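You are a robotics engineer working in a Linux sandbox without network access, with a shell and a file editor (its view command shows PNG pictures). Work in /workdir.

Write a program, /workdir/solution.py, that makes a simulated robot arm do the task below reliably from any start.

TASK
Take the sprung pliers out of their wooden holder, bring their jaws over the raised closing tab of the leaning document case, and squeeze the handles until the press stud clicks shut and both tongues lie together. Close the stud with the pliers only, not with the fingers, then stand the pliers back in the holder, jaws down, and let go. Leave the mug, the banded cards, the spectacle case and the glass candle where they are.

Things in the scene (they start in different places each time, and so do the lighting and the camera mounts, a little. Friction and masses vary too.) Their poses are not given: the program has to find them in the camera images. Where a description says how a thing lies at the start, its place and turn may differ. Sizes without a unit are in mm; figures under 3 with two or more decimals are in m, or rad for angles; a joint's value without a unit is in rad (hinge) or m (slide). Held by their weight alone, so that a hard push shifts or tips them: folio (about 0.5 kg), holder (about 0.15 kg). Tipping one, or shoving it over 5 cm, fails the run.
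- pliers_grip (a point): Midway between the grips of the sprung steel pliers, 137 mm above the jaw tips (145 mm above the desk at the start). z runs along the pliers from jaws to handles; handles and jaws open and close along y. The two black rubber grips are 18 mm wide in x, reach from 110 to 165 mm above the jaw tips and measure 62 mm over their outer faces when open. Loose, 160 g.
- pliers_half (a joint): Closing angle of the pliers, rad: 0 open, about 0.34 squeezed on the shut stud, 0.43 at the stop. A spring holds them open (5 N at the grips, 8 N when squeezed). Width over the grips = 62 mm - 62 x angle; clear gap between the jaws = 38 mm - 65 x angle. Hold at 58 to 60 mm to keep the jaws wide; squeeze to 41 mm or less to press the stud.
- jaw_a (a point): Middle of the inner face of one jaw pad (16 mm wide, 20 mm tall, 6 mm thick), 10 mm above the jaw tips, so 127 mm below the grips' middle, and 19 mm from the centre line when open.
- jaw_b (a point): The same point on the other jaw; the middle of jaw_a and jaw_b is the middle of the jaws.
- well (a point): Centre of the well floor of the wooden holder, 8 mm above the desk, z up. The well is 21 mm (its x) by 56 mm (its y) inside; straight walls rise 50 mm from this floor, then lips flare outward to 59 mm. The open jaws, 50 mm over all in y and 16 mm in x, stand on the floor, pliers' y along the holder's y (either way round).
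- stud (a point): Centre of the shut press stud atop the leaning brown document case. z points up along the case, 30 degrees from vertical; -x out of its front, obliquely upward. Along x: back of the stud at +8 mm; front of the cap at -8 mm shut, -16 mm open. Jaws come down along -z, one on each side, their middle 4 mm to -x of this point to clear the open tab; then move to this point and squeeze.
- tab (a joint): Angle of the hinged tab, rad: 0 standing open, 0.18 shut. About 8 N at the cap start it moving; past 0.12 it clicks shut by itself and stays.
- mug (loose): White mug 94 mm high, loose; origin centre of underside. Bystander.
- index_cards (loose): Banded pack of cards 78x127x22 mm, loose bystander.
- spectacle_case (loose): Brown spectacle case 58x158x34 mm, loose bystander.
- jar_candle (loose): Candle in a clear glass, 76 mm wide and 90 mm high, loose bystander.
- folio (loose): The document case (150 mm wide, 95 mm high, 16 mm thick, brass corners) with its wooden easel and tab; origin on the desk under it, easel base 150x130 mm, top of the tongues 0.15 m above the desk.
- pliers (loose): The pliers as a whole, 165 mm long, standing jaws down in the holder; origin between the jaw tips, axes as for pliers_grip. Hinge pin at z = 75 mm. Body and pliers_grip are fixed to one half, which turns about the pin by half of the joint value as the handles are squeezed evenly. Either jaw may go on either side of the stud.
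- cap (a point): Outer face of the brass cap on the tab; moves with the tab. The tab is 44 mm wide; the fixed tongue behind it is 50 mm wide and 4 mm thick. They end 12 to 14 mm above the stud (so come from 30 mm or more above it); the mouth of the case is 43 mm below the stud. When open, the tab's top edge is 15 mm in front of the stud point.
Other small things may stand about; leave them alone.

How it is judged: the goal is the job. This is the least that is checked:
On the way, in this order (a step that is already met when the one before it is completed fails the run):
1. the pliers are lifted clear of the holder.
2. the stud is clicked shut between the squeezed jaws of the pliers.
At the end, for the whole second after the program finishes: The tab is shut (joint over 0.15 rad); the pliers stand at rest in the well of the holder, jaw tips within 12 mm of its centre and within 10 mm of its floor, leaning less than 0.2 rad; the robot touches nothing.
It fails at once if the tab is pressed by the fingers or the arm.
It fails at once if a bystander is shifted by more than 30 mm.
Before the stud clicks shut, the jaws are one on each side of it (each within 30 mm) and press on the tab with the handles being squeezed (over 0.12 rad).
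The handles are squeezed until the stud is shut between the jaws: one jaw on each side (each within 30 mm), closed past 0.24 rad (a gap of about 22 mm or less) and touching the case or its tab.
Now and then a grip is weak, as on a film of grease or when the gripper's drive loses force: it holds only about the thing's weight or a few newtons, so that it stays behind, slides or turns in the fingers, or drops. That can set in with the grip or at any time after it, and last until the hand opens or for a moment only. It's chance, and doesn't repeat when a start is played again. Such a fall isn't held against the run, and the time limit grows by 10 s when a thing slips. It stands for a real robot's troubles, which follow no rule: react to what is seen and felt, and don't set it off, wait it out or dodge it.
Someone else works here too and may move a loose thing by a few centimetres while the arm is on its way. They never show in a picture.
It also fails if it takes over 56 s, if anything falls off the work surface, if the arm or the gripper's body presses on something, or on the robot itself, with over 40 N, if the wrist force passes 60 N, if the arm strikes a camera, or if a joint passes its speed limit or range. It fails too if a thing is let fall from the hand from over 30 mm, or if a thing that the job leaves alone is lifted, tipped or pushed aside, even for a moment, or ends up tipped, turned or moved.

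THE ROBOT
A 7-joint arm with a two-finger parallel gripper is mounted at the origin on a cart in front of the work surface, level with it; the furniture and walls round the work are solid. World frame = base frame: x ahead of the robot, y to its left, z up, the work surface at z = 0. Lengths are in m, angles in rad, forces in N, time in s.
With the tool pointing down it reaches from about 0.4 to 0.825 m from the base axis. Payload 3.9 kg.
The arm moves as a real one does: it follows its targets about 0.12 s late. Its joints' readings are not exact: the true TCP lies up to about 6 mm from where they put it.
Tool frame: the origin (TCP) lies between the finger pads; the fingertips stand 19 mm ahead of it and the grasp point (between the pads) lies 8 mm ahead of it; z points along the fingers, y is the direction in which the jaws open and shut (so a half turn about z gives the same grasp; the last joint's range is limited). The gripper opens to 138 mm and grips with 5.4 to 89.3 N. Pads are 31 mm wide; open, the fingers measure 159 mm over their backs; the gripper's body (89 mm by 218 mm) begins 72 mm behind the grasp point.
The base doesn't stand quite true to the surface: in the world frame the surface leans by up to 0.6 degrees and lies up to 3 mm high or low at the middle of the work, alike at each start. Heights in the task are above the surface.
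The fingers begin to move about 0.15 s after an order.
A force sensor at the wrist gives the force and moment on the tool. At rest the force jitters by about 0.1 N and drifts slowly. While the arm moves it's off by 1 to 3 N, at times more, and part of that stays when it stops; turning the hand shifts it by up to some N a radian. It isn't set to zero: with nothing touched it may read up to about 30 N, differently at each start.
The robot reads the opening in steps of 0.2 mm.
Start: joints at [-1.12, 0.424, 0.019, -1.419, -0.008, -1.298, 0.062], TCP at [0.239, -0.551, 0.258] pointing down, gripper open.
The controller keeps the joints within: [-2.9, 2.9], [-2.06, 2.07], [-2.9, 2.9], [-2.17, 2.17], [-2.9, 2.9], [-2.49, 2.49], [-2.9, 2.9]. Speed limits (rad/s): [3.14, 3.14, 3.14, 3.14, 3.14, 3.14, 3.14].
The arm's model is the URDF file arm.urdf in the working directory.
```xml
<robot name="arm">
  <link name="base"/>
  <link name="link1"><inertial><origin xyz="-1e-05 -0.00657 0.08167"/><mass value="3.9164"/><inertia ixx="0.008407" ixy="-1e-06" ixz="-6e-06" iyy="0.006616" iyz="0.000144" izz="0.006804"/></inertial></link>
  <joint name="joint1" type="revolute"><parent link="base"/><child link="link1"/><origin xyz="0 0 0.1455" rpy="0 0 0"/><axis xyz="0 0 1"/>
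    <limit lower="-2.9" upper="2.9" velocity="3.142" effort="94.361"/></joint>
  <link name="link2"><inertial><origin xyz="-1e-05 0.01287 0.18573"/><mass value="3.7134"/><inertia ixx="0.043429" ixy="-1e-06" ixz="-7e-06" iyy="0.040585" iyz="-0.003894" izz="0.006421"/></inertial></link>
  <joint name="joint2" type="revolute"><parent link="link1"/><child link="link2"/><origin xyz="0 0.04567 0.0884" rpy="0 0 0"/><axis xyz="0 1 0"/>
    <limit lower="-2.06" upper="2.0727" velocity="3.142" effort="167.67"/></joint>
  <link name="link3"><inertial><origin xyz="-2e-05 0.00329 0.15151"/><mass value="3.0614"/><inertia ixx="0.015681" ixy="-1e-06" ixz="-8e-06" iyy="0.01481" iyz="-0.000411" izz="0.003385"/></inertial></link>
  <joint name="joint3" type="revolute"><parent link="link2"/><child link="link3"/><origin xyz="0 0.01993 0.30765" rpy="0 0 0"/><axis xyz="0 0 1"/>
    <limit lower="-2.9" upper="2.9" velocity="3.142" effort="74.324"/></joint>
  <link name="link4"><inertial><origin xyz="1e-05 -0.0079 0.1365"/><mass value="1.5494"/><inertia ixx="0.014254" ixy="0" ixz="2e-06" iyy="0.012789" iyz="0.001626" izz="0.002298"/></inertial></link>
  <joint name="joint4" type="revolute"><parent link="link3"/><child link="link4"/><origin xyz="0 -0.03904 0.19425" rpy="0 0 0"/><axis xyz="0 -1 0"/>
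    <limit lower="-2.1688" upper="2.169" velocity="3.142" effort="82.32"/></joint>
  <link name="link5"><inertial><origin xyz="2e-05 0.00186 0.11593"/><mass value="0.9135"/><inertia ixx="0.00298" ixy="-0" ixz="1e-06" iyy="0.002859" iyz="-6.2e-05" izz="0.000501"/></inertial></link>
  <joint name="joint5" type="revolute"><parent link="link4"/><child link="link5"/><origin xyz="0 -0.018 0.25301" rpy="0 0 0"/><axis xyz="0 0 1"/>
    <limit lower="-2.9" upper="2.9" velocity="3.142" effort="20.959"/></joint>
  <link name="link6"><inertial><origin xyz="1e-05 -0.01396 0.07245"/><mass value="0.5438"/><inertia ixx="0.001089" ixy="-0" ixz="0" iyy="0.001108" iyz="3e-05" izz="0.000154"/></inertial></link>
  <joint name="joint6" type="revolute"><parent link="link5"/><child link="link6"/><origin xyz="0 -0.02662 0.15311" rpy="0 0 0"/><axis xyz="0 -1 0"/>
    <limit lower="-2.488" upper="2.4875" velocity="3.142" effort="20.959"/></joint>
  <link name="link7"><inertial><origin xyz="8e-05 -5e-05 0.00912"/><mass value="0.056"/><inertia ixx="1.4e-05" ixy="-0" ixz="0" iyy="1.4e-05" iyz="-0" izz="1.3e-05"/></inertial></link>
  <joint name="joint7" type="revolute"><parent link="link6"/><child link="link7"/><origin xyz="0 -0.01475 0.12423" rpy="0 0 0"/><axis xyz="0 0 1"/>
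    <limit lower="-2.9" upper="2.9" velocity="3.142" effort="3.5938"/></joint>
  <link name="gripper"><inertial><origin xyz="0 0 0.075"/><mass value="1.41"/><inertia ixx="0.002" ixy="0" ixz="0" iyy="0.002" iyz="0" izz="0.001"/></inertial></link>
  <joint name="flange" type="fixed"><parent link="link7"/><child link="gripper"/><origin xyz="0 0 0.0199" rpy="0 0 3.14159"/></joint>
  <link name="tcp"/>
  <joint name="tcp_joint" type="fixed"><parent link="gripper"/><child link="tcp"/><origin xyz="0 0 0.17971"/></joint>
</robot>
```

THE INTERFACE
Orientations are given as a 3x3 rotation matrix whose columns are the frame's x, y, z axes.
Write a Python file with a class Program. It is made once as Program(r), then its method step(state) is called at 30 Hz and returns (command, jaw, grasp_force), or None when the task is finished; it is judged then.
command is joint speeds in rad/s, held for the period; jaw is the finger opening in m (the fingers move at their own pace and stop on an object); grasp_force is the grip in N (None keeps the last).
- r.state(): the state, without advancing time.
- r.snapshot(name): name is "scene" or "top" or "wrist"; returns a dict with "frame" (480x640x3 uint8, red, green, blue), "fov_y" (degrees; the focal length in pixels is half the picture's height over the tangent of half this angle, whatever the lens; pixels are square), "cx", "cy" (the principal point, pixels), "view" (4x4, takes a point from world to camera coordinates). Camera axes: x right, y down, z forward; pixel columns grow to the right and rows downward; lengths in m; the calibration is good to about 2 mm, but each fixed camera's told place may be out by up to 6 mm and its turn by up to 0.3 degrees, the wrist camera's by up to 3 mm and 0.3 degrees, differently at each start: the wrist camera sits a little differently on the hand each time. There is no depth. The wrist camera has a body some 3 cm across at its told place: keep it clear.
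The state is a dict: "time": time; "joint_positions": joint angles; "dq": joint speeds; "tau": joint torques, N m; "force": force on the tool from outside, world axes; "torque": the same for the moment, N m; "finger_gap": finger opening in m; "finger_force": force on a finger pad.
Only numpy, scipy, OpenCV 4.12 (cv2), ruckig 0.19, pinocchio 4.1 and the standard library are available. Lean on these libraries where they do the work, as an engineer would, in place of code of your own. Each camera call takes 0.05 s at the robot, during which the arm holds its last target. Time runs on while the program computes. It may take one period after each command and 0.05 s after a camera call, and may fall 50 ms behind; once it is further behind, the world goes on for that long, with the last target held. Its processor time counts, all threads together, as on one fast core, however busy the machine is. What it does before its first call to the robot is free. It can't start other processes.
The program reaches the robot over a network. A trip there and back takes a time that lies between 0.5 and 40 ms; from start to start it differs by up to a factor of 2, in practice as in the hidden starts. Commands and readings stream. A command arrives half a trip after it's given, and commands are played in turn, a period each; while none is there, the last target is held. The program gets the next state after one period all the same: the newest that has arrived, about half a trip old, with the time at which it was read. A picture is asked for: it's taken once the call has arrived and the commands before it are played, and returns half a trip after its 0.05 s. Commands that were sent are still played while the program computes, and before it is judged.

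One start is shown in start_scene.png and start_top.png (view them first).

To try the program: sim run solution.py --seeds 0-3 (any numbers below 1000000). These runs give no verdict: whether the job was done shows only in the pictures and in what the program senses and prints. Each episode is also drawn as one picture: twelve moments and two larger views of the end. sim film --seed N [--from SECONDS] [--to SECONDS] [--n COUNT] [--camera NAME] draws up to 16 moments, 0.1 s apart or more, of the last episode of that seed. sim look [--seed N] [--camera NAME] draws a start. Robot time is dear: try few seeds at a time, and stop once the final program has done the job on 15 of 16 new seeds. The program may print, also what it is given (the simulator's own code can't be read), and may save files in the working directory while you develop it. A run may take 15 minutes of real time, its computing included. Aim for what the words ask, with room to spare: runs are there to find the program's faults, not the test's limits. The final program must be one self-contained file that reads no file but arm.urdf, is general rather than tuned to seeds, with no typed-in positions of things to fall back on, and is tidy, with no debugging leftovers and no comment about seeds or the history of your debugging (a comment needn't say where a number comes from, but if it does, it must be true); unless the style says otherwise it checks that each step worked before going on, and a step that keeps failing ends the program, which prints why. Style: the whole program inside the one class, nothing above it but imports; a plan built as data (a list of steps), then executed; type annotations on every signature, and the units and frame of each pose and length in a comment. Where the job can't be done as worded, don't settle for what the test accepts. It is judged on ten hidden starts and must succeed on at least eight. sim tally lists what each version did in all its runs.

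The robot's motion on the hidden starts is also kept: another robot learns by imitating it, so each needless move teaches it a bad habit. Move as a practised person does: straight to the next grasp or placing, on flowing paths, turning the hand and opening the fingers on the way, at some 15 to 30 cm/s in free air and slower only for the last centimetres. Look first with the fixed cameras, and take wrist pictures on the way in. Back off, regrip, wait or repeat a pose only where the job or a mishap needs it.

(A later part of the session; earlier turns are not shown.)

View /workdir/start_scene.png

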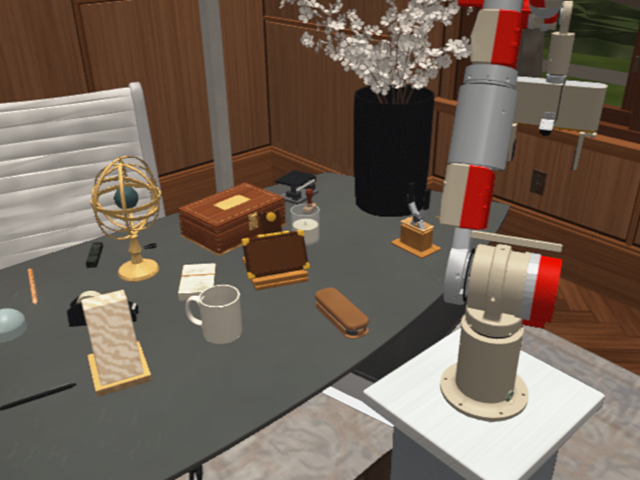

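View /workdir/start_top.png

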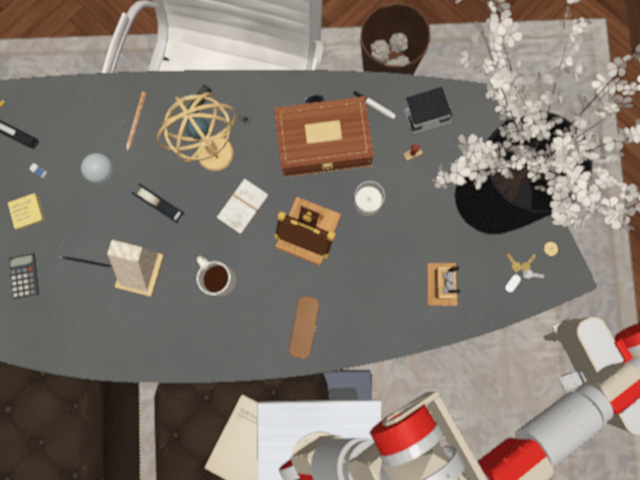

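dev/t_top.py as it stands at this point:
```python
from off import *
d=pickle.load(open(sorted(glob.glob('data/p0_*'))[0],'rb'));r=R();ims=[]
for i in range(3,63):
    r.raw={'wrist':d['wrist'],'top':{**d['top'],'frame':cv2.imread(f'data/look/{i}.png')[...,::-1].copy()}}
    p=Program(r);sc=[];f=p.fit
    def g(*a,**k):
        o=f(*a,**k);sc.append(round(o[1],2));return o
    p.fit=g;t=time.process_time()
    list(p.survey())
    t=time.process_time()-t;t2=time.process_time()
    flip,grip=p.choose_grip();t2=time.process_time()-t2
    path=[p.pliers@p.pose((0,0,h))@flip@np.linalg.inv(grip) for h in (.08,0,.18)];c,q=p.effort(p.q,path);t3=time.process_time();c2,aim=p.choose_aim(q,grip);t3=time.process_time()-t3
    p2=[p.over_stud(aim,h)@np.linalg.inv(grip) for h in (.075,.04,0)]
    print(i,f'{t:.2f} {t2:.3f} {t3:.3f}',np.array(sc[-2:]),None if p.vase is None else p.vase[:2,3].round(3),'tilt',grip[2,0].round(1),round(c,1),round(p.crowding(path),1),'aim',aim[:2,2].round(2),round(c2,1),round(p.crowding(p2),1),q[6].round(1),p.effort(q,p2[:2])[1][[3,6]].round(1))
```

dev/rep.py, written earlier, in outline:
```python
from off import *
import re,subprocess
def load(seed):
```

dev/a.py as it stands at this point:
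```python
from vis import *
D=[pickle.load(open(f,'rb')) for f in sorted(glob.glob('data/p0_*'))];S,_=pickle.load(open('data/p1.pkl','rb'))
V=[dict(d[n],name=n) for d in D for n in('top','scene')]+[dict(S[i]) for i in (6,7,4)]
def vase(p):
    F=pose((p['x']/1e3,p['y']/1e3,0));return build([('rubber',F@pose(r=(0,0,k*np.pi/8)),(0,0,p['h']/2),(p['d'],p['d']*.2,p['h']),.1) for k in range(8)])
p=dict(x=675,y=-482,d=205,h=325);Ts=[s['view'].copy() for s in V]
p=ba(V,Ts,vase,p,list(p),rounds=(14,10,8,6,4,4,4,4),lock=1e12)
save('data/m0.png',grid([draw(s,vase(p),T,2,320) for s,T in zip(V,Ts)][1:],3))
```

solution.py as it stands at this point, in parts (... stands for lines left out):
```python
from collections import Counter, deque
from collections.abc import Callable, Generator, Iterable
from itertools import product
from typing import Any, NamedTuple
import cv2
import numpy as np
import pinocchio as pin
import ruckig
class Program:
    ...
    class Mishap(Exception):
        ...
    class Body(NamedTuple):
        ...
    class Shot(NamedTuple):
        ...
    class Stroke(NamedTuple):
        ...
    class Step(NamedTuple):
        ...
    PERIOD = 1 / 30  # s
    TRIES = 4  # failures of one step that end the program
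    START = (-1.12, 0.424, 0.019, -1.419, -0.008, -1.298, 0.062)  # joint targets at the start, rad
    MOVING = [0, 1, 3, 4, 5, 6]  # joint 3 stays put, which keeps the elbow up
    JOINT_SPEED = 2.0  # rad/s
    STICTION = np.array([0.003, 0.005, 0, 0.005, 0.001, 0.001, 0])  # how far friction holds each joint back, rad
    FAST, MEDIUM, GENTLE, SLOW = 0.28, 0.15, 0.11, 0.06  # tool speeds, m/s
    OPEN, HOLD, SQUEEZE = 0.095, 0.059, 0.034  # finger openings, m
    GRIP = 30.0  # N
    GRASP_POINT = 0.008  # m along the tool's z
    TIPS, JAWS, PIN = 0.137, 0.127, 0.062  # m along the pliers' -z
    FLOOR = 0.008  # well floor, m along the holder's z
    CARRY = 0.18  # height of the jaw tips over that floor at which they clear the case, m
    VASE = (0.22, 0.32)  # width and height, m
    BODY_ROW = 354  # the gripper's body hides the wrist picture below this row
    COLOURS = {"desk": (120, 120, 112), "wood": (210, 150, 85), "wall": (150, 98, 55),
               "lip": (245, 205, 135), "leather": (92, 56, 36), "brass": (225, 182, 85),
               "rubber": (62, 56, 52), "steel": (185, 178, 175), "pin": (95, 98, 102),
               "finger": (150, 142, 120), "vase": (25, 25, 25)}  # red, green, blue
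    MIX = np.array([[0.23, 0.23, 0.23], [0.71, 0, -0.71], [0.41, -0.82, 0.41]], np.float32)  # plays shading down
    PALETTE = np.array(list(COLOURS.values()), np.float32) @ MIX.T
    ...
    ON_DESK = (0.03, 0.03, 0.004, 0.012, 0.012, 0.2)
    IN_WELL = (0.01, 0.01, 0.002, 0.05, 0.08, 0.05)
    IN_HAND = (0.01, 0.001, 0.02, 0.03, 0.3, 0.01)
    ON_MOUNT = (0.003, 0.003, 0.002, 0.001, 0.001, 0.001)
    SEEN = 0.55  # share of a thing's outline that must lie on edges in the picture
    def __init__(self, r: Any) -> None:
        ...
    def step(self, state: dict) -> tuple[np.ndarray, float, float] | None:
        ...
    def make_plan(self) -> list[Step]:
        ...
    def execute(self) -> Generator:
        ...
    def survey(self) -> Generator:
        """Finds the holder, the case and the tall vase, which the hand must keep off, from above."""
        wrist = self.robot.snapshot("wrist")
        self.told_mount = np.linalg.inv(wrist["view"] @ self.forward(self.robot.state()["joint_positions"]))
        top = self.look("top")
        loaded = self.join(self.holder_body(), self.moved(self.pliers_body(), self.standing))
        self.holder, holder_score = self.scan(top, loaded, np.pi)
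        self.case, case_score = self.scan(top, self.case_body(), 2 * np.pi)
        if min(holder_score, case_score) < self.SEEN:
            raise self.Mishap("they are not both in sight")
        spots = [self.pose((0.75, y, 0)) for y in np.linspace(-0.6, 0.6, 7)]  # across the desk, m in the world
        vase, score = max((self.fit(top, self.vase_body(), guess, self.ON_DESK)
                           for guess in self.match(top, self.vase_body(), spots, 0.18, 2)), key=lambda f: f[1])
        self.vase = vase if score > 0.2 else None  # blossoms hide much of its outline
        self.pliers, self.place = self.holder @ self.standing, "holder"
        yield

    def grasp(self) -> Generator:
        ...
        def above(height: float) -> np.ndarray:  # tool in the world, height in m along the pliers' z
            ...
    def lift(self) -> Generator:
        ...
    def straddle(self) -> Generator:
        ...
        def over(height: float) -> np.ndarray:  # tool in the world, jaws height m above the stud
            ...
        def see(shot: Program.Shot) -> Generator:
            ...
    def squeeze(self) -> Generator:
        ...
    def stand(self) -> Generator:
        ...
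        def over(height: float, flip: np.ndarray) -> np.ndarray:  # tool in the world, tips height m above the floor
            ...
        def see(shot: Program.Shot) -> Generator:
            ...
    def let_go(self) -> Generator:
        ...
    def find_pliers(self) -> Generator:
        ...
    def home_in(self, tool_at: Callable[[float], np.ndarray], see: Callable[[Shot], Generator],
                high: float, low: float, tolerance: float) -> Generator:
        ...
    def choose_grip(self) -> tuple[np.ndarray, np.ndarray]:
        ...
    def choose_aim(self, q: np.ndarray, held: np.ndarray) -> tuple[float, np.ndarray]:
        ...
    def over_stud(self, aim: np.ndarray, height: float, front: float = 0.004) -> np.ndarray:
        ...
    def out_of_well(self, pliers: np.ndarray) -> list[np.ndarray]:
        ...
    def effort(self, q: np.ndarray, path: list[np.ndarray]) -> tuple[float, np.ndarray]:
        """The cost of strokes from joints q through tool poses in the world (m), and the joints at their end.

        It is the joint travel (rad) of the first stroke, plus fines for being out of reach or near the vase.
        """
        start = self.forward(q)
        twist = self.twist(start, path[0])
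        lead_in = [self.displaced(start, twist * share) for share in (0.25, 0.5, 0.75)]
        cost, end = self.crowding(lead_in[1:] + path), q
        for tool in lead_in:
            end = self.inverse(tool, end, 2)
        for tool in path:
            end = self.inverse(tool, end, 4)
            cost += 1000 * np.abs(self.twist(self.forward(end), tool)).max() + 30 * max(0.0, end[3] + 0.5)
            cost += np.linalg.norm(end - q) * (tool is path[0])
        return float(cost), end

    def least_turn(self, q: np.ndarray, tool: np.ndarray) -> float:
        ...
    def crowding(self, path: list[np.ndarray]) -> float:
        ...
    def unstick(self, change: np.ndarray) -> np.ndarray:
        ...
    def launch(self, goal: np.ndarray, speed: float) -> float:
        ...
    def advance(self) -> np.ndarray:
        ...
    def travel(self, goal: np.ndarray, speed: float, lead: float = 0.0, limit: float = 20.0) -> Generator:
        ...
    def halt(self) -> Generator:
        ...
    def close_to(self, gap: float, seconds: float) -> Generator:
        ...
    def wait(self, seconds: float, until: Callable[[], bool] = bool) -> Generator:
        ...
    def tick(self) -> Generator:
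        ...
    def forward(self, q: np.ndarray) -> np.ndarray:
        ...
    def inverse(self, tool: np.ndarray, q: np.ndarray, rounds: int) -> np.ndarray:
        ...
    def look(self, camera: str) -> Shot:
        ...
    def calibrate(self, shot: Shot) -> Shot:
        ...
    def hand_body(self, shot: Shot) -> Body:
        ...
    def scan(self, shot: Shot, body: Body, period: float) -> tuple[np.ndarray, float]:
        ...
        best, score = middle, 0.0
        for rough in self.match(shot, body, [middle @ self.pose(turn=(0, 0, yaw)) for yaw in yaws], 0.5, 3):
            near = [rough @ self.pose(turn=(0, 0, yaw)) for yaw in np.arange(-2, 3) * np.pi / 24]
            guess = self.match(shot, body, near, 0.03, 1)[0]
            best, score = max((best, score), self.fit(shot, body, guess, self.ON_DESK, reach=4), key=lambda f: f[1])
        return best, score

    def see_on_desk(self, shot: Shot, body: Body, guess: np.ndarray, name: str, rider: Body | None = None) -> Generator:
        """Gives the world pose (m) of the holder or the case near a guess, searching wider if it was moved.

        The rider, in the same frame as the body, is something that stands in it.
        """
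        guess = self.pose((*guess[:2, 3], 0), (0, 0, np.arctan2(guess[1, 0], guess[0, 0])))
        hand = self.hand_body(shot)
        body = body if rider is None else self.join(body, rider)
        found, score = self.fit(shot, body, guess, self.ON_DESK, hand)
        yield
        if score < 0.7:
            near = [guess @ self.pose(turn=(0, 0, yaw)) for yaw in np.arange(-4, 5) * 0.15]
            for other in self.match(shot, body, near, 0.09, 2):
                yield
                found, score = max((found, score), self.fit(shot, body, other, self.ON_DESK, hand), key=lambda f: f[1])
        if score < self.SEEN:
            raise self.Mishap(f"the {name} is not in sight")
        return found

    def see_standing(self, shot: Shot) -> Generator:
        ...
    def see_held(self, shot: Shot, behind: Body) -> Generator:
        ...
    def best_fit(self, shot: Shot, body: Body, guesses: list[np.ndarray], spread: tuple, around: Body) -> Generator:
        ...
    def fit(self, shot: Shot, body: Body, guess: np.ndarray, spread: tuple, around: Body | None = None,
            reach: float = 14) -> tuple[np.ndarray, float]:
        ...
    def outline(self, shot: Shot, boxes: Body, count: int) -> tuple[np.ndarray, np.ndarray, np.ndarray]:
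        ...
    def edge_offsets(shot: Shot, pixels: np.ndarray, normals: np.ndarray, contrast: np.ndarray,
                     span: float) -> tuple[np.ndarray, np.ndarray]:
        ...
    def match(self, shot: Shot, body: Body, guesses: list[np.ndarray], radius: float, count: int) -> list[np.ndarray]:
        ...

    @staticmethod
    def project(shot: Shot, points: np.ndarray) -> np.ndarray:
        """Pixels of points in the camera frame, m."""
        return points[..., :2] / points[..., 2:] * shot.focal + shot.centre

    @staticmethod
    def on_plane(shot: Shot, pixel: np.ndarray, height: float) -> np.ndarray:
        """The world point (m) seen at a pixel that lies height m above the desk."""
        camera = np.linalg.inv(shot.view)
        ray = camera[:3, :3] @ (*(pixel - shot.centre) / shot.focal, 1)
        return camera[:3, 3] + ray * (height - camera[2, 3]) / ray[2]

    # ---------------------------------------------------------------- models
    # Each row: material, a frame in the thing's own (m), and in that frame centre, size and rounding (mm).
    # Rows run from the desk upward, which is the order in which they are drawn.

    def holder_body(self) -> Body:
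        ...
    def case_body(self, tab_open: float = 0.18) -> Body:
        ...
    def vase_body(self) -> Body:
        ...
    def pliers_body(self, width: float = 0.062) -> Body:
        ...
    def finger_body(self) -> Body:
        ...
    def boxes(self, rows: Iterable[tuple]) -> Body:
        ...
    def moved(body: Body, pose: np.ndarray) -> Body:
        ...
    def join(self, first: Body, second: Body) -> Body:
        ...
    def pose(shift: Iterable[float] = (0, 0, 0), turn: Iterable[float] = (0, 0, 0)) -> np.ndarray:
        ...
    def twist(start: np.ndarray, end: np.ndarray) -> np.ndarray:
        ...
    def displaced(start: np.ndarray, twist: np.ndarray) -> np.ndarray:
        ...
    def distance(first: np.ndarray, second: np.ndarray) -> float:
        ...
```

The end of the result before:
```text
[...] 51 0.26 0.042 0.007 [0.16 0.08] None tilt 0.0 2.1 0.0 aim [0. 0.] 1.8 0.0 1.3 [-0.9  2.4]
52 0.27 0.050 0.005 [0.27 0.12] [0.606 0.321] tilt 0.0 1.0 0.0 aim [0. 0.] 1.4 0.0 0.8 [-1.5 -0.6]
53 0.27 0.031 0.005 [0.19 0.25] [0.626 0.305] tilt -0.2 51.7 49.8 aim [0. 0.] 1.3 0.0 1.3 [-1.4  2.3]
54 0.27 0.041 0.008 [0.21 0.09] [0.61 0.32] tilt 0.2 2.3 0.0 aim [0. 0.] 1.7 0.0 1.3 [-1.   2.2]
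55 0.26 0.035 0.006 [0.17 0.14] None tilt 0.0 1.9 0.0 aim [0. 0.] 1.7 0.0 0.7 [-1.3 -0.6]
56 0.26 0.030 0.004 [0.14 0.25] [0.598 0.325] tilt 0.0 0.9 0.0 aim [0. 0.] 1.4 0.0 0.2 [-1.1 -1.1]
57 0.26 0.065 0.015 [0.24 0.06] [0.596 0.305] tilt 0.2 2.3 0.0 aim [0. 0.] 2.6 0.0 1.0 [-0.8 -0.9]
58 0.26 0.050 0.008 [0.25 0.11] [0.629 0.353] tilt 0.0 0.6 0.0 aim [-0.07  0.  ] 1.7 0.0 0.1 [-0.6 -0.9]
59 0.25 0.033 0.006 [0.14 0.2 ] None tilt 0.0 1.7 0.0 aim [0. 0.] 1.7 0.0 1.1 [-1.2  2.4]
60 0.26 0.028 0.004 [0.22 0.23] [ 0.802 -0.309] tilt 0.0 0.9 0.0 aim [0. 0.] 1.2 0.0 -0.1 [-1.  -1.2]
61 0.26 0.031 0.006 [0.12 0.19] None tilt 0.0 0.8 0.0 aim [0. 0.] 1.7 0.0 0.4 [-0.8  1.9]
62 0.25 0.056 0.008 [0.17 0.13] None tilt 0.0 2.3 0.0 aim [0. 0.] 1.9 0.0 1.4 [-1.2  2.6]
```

```bash
cd /workdir; python3 - <<'E'
s=open('solution.py').read()
a=s.index("        spots = [self.pose((0.75");b=s.index("        self.pliers, self.place = self.holder @ self.standing")
s=s[:a]+"        self.vase = self.find_vase(top)\n"+s[b:]
s=s.replace('''    def see_on_desk(''','''    def find_vase(self, shot: Shot) -> np.ndarray | None:
        """The world pose (m) of the vase, the largest black patch within the arm's reach in the top picture."""
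        black = (shot.image[..., 0] < 0.45 * np.median(shot.image[..., 0])) & (np.abs(shot.image[..., 1]) < 8)
        black = cv2.morphologyEx(black.astype(np.uint8), cv2.MORPH_OPEN, np.ones((9, 9), np.uint8))
        _, labels, stats, middles = cv2.connectedComponentsWithStats(black)
        areas = stats[1:, cv2.CC_STAT_AREA] * (self.on_plane(shot, middles[1:], 0)[:, 0] > 0.4)
        if areas.max(initial=0) < 1000:
            return None
        below = np.linalg.inv(shot.view)[:3, 3] * (1, 1, 0)  # the desk under the camera, m in the world
        away = self.on_plane(shot, np.argwhere(labels == 1 + areas.argmax())[:, ::-1], 0) - below
        reach = np.linalg.norm(away, axis=1)
        heading = away[reach < reach.min() + 0.03].mean(0)  # the end nearest the camera is the vase's foot
        guess = self.pose(below + heading / np.linalg.norm(heading) * (reach.min() + self.VASE[0] / 2))
        return self.fit(shot, self.vase_body(), guess, self.ON_DESK, reach=6)[0]

    def see_on_desk(''')
s=s.replace('''pixel: np.ndarray, height: float) -> np.ndarray:
        """The world point (m) seen at a pixel that lies height m above the desk."""
        camera = np.linalg.inv(shot.view)
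        ray = camera[:3, :3] @ (*(pixel - shot.centre) / shot.focal, 1)
        return camera[:3, 3] + ray * (height - camera[2, 3]) / ray[2]''','''pixels: np.ndarray, height: float) -> np.ndarray:
        """The world points (m) seen at pixels, if they lie height m above the desk."""
        camera = np.linalg.inv(shot.view)
        rays = (pixels - shot.centre) / shot.focal @ camera[:3, :2].T + camera[:3, 2]
        return camera[:3, 3] + rays * (height - camera[2, 3]) / rays[..., 2:]''')
open('solution.py','w').write(s)
E
sed -i 's/sc\[-2:\]/sc[-1:]/' dev/t_top.py; python3 dev/t_top.py; cat > dev/a.py <<'E'
from rep import *
r=R()
for seed in (4,5,6):
    sh=[x for x in load(seed) if x[0]=='shot'];r.raw={'wrist':sh[0][2],'top':sh[1][2]};p=Program(r);list(p.survey());print(p.vase[:3,3],p.choose_aim(p.q,p.held)[1][:3,2])
E
python3 dev/a.py
```

```text
3 0.27 0.045 0.007 [0.63] [ 0.667 -0.495] tilt 0.0 2.2 0.0 aim [0. 0.] 1.6 0.0 1.2 [-0.7  2. ]
4 0.26 0.034 0.006 [0.62] [ 0.642 -0.478] tilt 0.0 1.2 0.0 aim [0. 0.] 1.4 0.0 0.8 [-1.3 -0.6]
5 0.26 0.055 0.006 [0.57] [ 0.656 -0.478] tilt 0.0 2.4 0.0 aim [0. 0.] 1.5 0.0 1.5 [-1.3  2.3]
6 0.26 0.036 0.005 [0.25] None tilt 0.0 1.9 0.0 aim [0. 0.] 1.5 0.0 1.3 [-1.   2.3]
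7 0.28 0.027 0.004 [0.56] [ 0.672 -0.468] tilt 0.0 1.0 0.0 aim [0. 0.] 0.7 0.0 -0.0 [-1.3 -0.6]
8 0.26 0.041 0.004 [0.6] [ 0.657 -0.474] tilt 0.0 2.1 0.0 aim [0. 0.] 1.4 0.0 1.3 [-1.   2.1]
9 0.26 0.044 0.007 [0.52] [ 0.65  -0.501] tilt 0.0 1.7 0.0 aim [0. 0.] 1.7 0.0 0.6 [-1.1  2. ]
10 0.26 0.025 0.004 [0.56] [ 0.669 -0.457] tilt 0.0 0.7 0.0 aim [0. 0.] 0.7 0.0 -0.0 [-1.4 -0.6]
11 0.24 0.050 0.009 [0.61] [ 0.626 -0.495] tilt 0.0 2.4 0.0 aim [0. 0.] 1.9 0.0 1.4 [-1.5  2.5]
12 0.24 0.042 0.006 [0.57] [ 0.639 -0.479] tilt 0.0 1.8 0.0 aim [0. 0.] 1.7 0.0 0.8 [-0.8  1.9]
13 0.24 0.031 0.004 [0.57] [ 0.678 -0.501] tilt 0.0 1.5 0.0 aim [0. 0.] 1.3 0.0 1.2 [-1.1  2.3]
14 0.24 0.057 0.010 [0.6] [ 0.647 -0.488] tilt 0.0 2.1 0.0 aim [0. 0.] 2.1 0.0 0.9 [-0.9  2.4]
15 0.23 0.037 0.007 [0.54] [ 0.656 -0.498] tilt 0.0 2.0 0.0 aim [0. 0.] 1.7 0.0 1.4 [-1.2  2.7]
16 0.23 0.029 0.004 [0.57] [ 0.661 -0.491] tilt 0.0 0.9 0.0 aim [0. 0.] 1.0 0.0 0.1 [-1.1 -0.6]
17 0.23 0.055 0.007 [0.23] [ 0.653 -0.513] tilt 0.0 2.1 0.0 aim [0. 0.] 1.8 0.0 1.4 [-0.6  2.3]
18 0.23 0.044 0.008 [0.49] [ 0.656 -0.49 ] tilt 0.0 2.1 0.0 aim [0. 0.] 1.7 0.0 1.2 [-1.2  2.5]
19 0.24 0.051 0.004 [0.57] [ 0.659 -0.475] tilt 0.0 2.3 0.0 aim [0. 0.] 1.2 0.0 1.7 [-1.   2.4]
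20 0.24 0.030 0.005 [0.14] None tilt 0.0 2.3 0.0 aim [0. 0.] 1.3 0.0 -1.2 [-1. -1.]
21 0.24 0.030 0.004 [0.59] [ 0.624 -0.475] tilt 0.0 2.0 0.0 aim [0. 0.] 1.3 0.0 -1.1 [-0.9 -0.7]
22 0.24 0.045 0.008 [0.55] [ 0.628 -0.492] tilt 0.0 1.9 0.0 aim [-0.07  0.  ] 1.8 0.0 1.0 [-1.1  2. ]
23 0.24 0.031 0.005 [0.56] [ 0.648 -0.467] tilt 0.0 1.1 0.0 aim [0. 0.] 1.4 0.0 0.4 [-1.2 -0.9]
24 0.25 0.069 0.009 [0.66] [ 0.663 -0.507] tilt 0.0 2.1 0.0 aim [0. 0.] 1.8 0.0 1.3 [-0.5  2.1]
25 0.23 0.024 0.004 [0.28] None tilt 0.0 0.5 0.0 aim [0. 0.] 1.3 0.0 0.2 [-1.1 -1. ]
26 0.25 0.037 0.005 [0.61] [ 0.648 -0.479] tilt 0.0 2.3 0.0 aim [0. 0.] 1.5 0.0 -1.2 [-0.8 -0.9]
27 0.25 0.032 0.005 [0.56] [ 0.656 -0.47 ] tilt 0.2 4.6 3.7 aim [0. 0.] 1.5 0.0 0.5 [-1.4 -0.9]
28 0.24 0.041 0.006 [0.59] [ 0.664 -0.464] tilt 0.0 1.2 0.0 aim [0. 0.] 1.3 0.0 -0.4 [-0.8 -0.8]
29 0.24 0.043 0.007 [0.6] [ 0.634 -0.492] tilt 0.0 2.1 0.0 aim [0. 0.] 1.8 0.0 1.3 [-1.1  2.5]
30 0.24 0.029 0.004 [0.53] [ 0.656 -0.493] tilt 0.0 0.9 0.0 aim [0. 0.] 1.3 0.0 0.4 [-1.2 -0.9]
31 0.24 0.051 0.009 [0.59] [ 0.654 -0.474] tilt 0.2 1.0 0.0 aim [0. 0.] 2.0 0.0 0.6 [-0.7 -0.9]
32 0.23 0.034 0.006 [0.62] [ 0.649 -0.476] tilt 0.0 1.9 0.0 aim [0. 0.] 1.5 0.0 1.2 [-1.1  2.3]
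33 0.23 0.027 0.004 [0.64] [ 0.634 -0.502] tilt 0.0 0.6 0.0 aim [0. 0.] 1.1 0.0 0.0 [-1.1 -0.6]
34 0.23 0.038 0.007 [0.25] [ 0.646 -0.523] tilt 0.0 1.9 0.0 aim [0. 0.] 1.7 0.0 1.1 [-1.4  2.5]
35 0.23 0.055 0.010 [0.21] [ 0.618 -0.492] tilt 0.0 2.0 0.0 aim [-0.14  0.  ] 2.6 0.0 0.6 [-1.2 -0.9]
36 0.23 0.033 0.005 [0.41] [ 0.641 -0.5  ] tilt 0.0 0.9 0.0 aim [0. 0.] 1.5 0.0 0.5 [-1.2 -0.9]
37 0.23 0.031 0.005 [0.52] [ 0.633 -0.494] tilt 0.2 1.8 0.0 aim [0. 0.] 1.3 0.0 1.3 [-1.   2.2]
38 0.23 0.033 0.004 [0.52] [ 0.636 -0.501] tilt 0.0 2.2 0.0 aim [0. 0.] 1.2 0.0 1.5 [-1.3  2.3]
39 0.24 0.051 0.005 [0.62] [ 0.673 -0.499] tilt 0.0 2.3 0.0 aim [0. 0.] 1.4 0.0 1.6 [-1.2  2.5]
40 0.25 0.039 0.006 [0.45] [ 0.633 -0.515] tilt 0.0 2.2 0.0 aim [0. 0.] 1.4 0.0 1.5 [-1.4  2.4]
41 0.24 0.026 0.004 [0.19] [ 0.598 -0.527] tilt 0.0 2.2 0.0 aim [0. 0.] 1.0 0.0 -1.5 [-1.2 -0.9]
42 0.23 0.034 0.007 [0.31] None tilt 0.0 0.9 0.0 aim [0. 0.] 1.8 0.0 0.4 [-1.1 -1.1]
43 0.23 0.065 0.012 [0.56] [ 0.67  -0.487] tilt 0.0 0.9 0.0 aim [-0.14  0.15] 3.4 0.0 0.7 [-0.6  2.2]
44 0.24 0.045 0.009 [0.65] [ 0.657 -0.5  ] tilt 0.0 1.2 0.0 aim [0. 0.] 1.9 0.0 0.7 [-0.8  2.1]
45 0.24 0.053 0.006 [0.6] [ 0.643 -0.478] tilt 0.0 2.3 0.0 aim [-0.07  0.  ] 1.9 0.0 1.6 [-1.   2.4]
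46 0.24 0.098 0.018 [0.63] [ 0.671 -0.503] tilt 0.0 0.9 0.0 aim [-0.2  0. ] 2.9 0.0 0.4 [-0.6  2. ]
47 0.23 0.024 0.003 [0.53] [ 0.675 -0.504] tilt 0.0 0.8 0.0 aim [0. 0.] 0.5 0.0 -0.2 [-1.1 -0.5]
48 0.23 0.038 0.006 [0.53] [ 0.647 -0.483] tilt 0.0 1.8 0.0 aim [0. 0.] 1.5 0.0 1.0 [-1.2  2.1]
49 0.23 0.047 0.006 [0.65] [ 0.632 -0.504] tilt 0.0 2.3 0.0 aim [0. 0.] 1.5 0.0 1.4 [-1.2  2.4]
50 0.23 0.065 0.013 [0.55] [ 0.64  -0.494] tilt 0.0 0.9 0.0 aim [-0.07  0.  ] 2.3 0.0 0.3 [-0.5 -1. ]
51 0.23 0.047 0.008 [0.61] [ 0.654 -0.471] tilt 0.0 2.1 0.0 aim [0. 0.] 1.8 0.0 1.3 [-0.9  2.4]
52 0.23 0.049 0.004 [0.56] [ 0.653 -0.479] tilt 0.0 1.0 0.0 aim [0. 0.] 1.4 0.0 0.8 [-1.5 -0.6]
53 0.24 0.031 0.005 [0.53] [ 0.65  -0.508] tilt 0.0 2.1 0.0 aim [0. 0.] 1.3 0.0 1.4 [-1.2  2.3]
54 0.23 0.037 0.005 [0.42] None tilt 0.0 2.0 0.0 aim [0. 0.] 1.6 0.0 1.1 [-1.1  2.2]
55 0.24 0.043 0.007 [0.61] [ 0.662 -0.468] tilt 0.0 1.9 0.0 aim [0. 0.] 1.7 0.0 0.7 [-1.3 -0.6]
56 0.26 0.031 0.005 [0.54] [ 0.659 -0.47 ] tilt 0.0 0.9 0.0 aim [0. 0.] 1.4 0.0 0.2 [-1.1 -1.1]
57 0.25 0.063 0.011 [0.6] [ 0.634 -0.504] tilt 0.0 2.0 0.0 aim [-0.07  0.  ] 2.5 0.0 0.8 [-0.7  2.3]
58 0.24 0.042 0.007 [0.08] None tilt 0.0 0.6 0.0 aim [-0.07  0.  ] 1.7 0.0 0.1 [-0.6 -0.9]
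59 0.25 0.043 0.009 [0.52] [ 0.644 -0.465] tilt 0.0 1.7 0.0 aim [-0.07  0.  ] 2.0 0.0 1.1 [-1.3  2.4]
60 0.24 0.028 0.004 [0.54] [ 0.653 -0.508] tilt 0.0 0.9 0.0 aim [0. 0.] 1.2 0.0 -0.1 [-1.  -1.2]
61 0.25 0.038 0.007 [0.63] [ 0.67  -0.503] tilt 0.0 0.8 0.0 aim [0. 0.] 1.7 0.0 0.4 [-0.8  1.9]
62 0.25 0.065 0.008 [0.61] [ 0.639 -0.489] tilt 0.0 2.3 0.0 aim [0. 0.] 1.9 0.0 1.4 [-1.2  2.6]
[ 0.6757 -0.4841 -0.0016] [0. 0. 1.]
[ 0.6813 -0.4881 -0.0004] [0. 0. 1.]
Traceback (most recent call last):
  File "/workdir/dev/a.py", line 4, in <module>
    sh=[x for x in load(seed) if x[0]=='shot'];r.raw={'wrist':sh[0][2],'top':sh[1][2]};p=Program(r);list(p.survey());print(p.vase[:3,3],p.choose_aim(p.q,p.held)[1][:3,2])
                                                                                                                           ~~~~~~^^^^^^
TypeError: 'NoneType' object is not subscriptable
```

```bash
cd /workdir; for th in 0.55 0.65 0.72; do sed -i -E "s/< 0\.[0-9]+ \* np.median\(shot.image/< $th * np.median(shot.image/" solution.py; echo $th; python3 dev/t_top.py | awk '{gsub(/[\[\]]/,"",$5); if ($5+0<0.48) print}' | cut -c1-60; done; python3 dev/a.py
```

```text
0.55
20 0.26 0.035 0.006 0.22 [ 0.638 -0.492] tilt 0.0 2.3 0.0 ai
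38 0.25 0.034 0.005 0.46 [ 0.636 -0.502] tilt 0.0 2.2 0.0 ai
40 0.25 0.043 0.007 0.44 [ 0.634 -0.515] tilt 0.0 2.2 0.0 ai
41 0.25 0.028 0.004 0.23 [ 0.608 -0.491] tilt 0.0 2.2 0.0 ai
0.65
38 0.26 0.034 0.005 0.47 [ 0.636 -0.502] tilt 0.0 2.2 0.0 ai
40 0.24 0.040 0.006 0.44 [ 0.634 -0.515] tilt 0.0 2.2 0.0 ai
0.72
40 0.24 0.039 0.006 0.45 [ 0.633 -0.515] tilt 0.0 2.2 0.0 ai
[ 0.6757 -0.4841 -0.0016] [0. 0. 1.]
[ 0.6813 -0.4882 -0.0004] [0. 0. 1.]
[ 0.6846 -0.4887 -0.0009] [-0.1395  0.      0.9902]
```

```bash
cd /workdir; sed -i -E "s/< 0\.[0-9]+ \* np.median\(shot.image/< 0.67 * np.median(shot.image/" solution.py; python3 - <<'E'
s=open('solution.py').read()
s=s.replace("""            cost += 1000 * np.abs(self.twist(self.forward(end), tool)).max() + 30 * max(0.0, end[3] + 0.5)
""","""            cost += 1000 * np.abs(self.twist(self.forward(end), tool)).max()
            cost += 30 * (max(0.0, end[3] + 0.5) + max(0.0, abs(end[6]) - 2.6))  # straight elbow, wound-up wrist
""")
open('solution.py','w').write(s)
E
python3 dev/rep.py run 6,27,43,46 2>&1 | head -5
```

```text

seed 6: ran (15.63 s, 0.24 s of it while the program computed)
  peaks (forces smoothed over 0.04 s; joint_speed as a share of its limit): {'wrist_N': 6.53, 'joint_speed': 0.26}
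  printed:
    ID 2689_22616723
```

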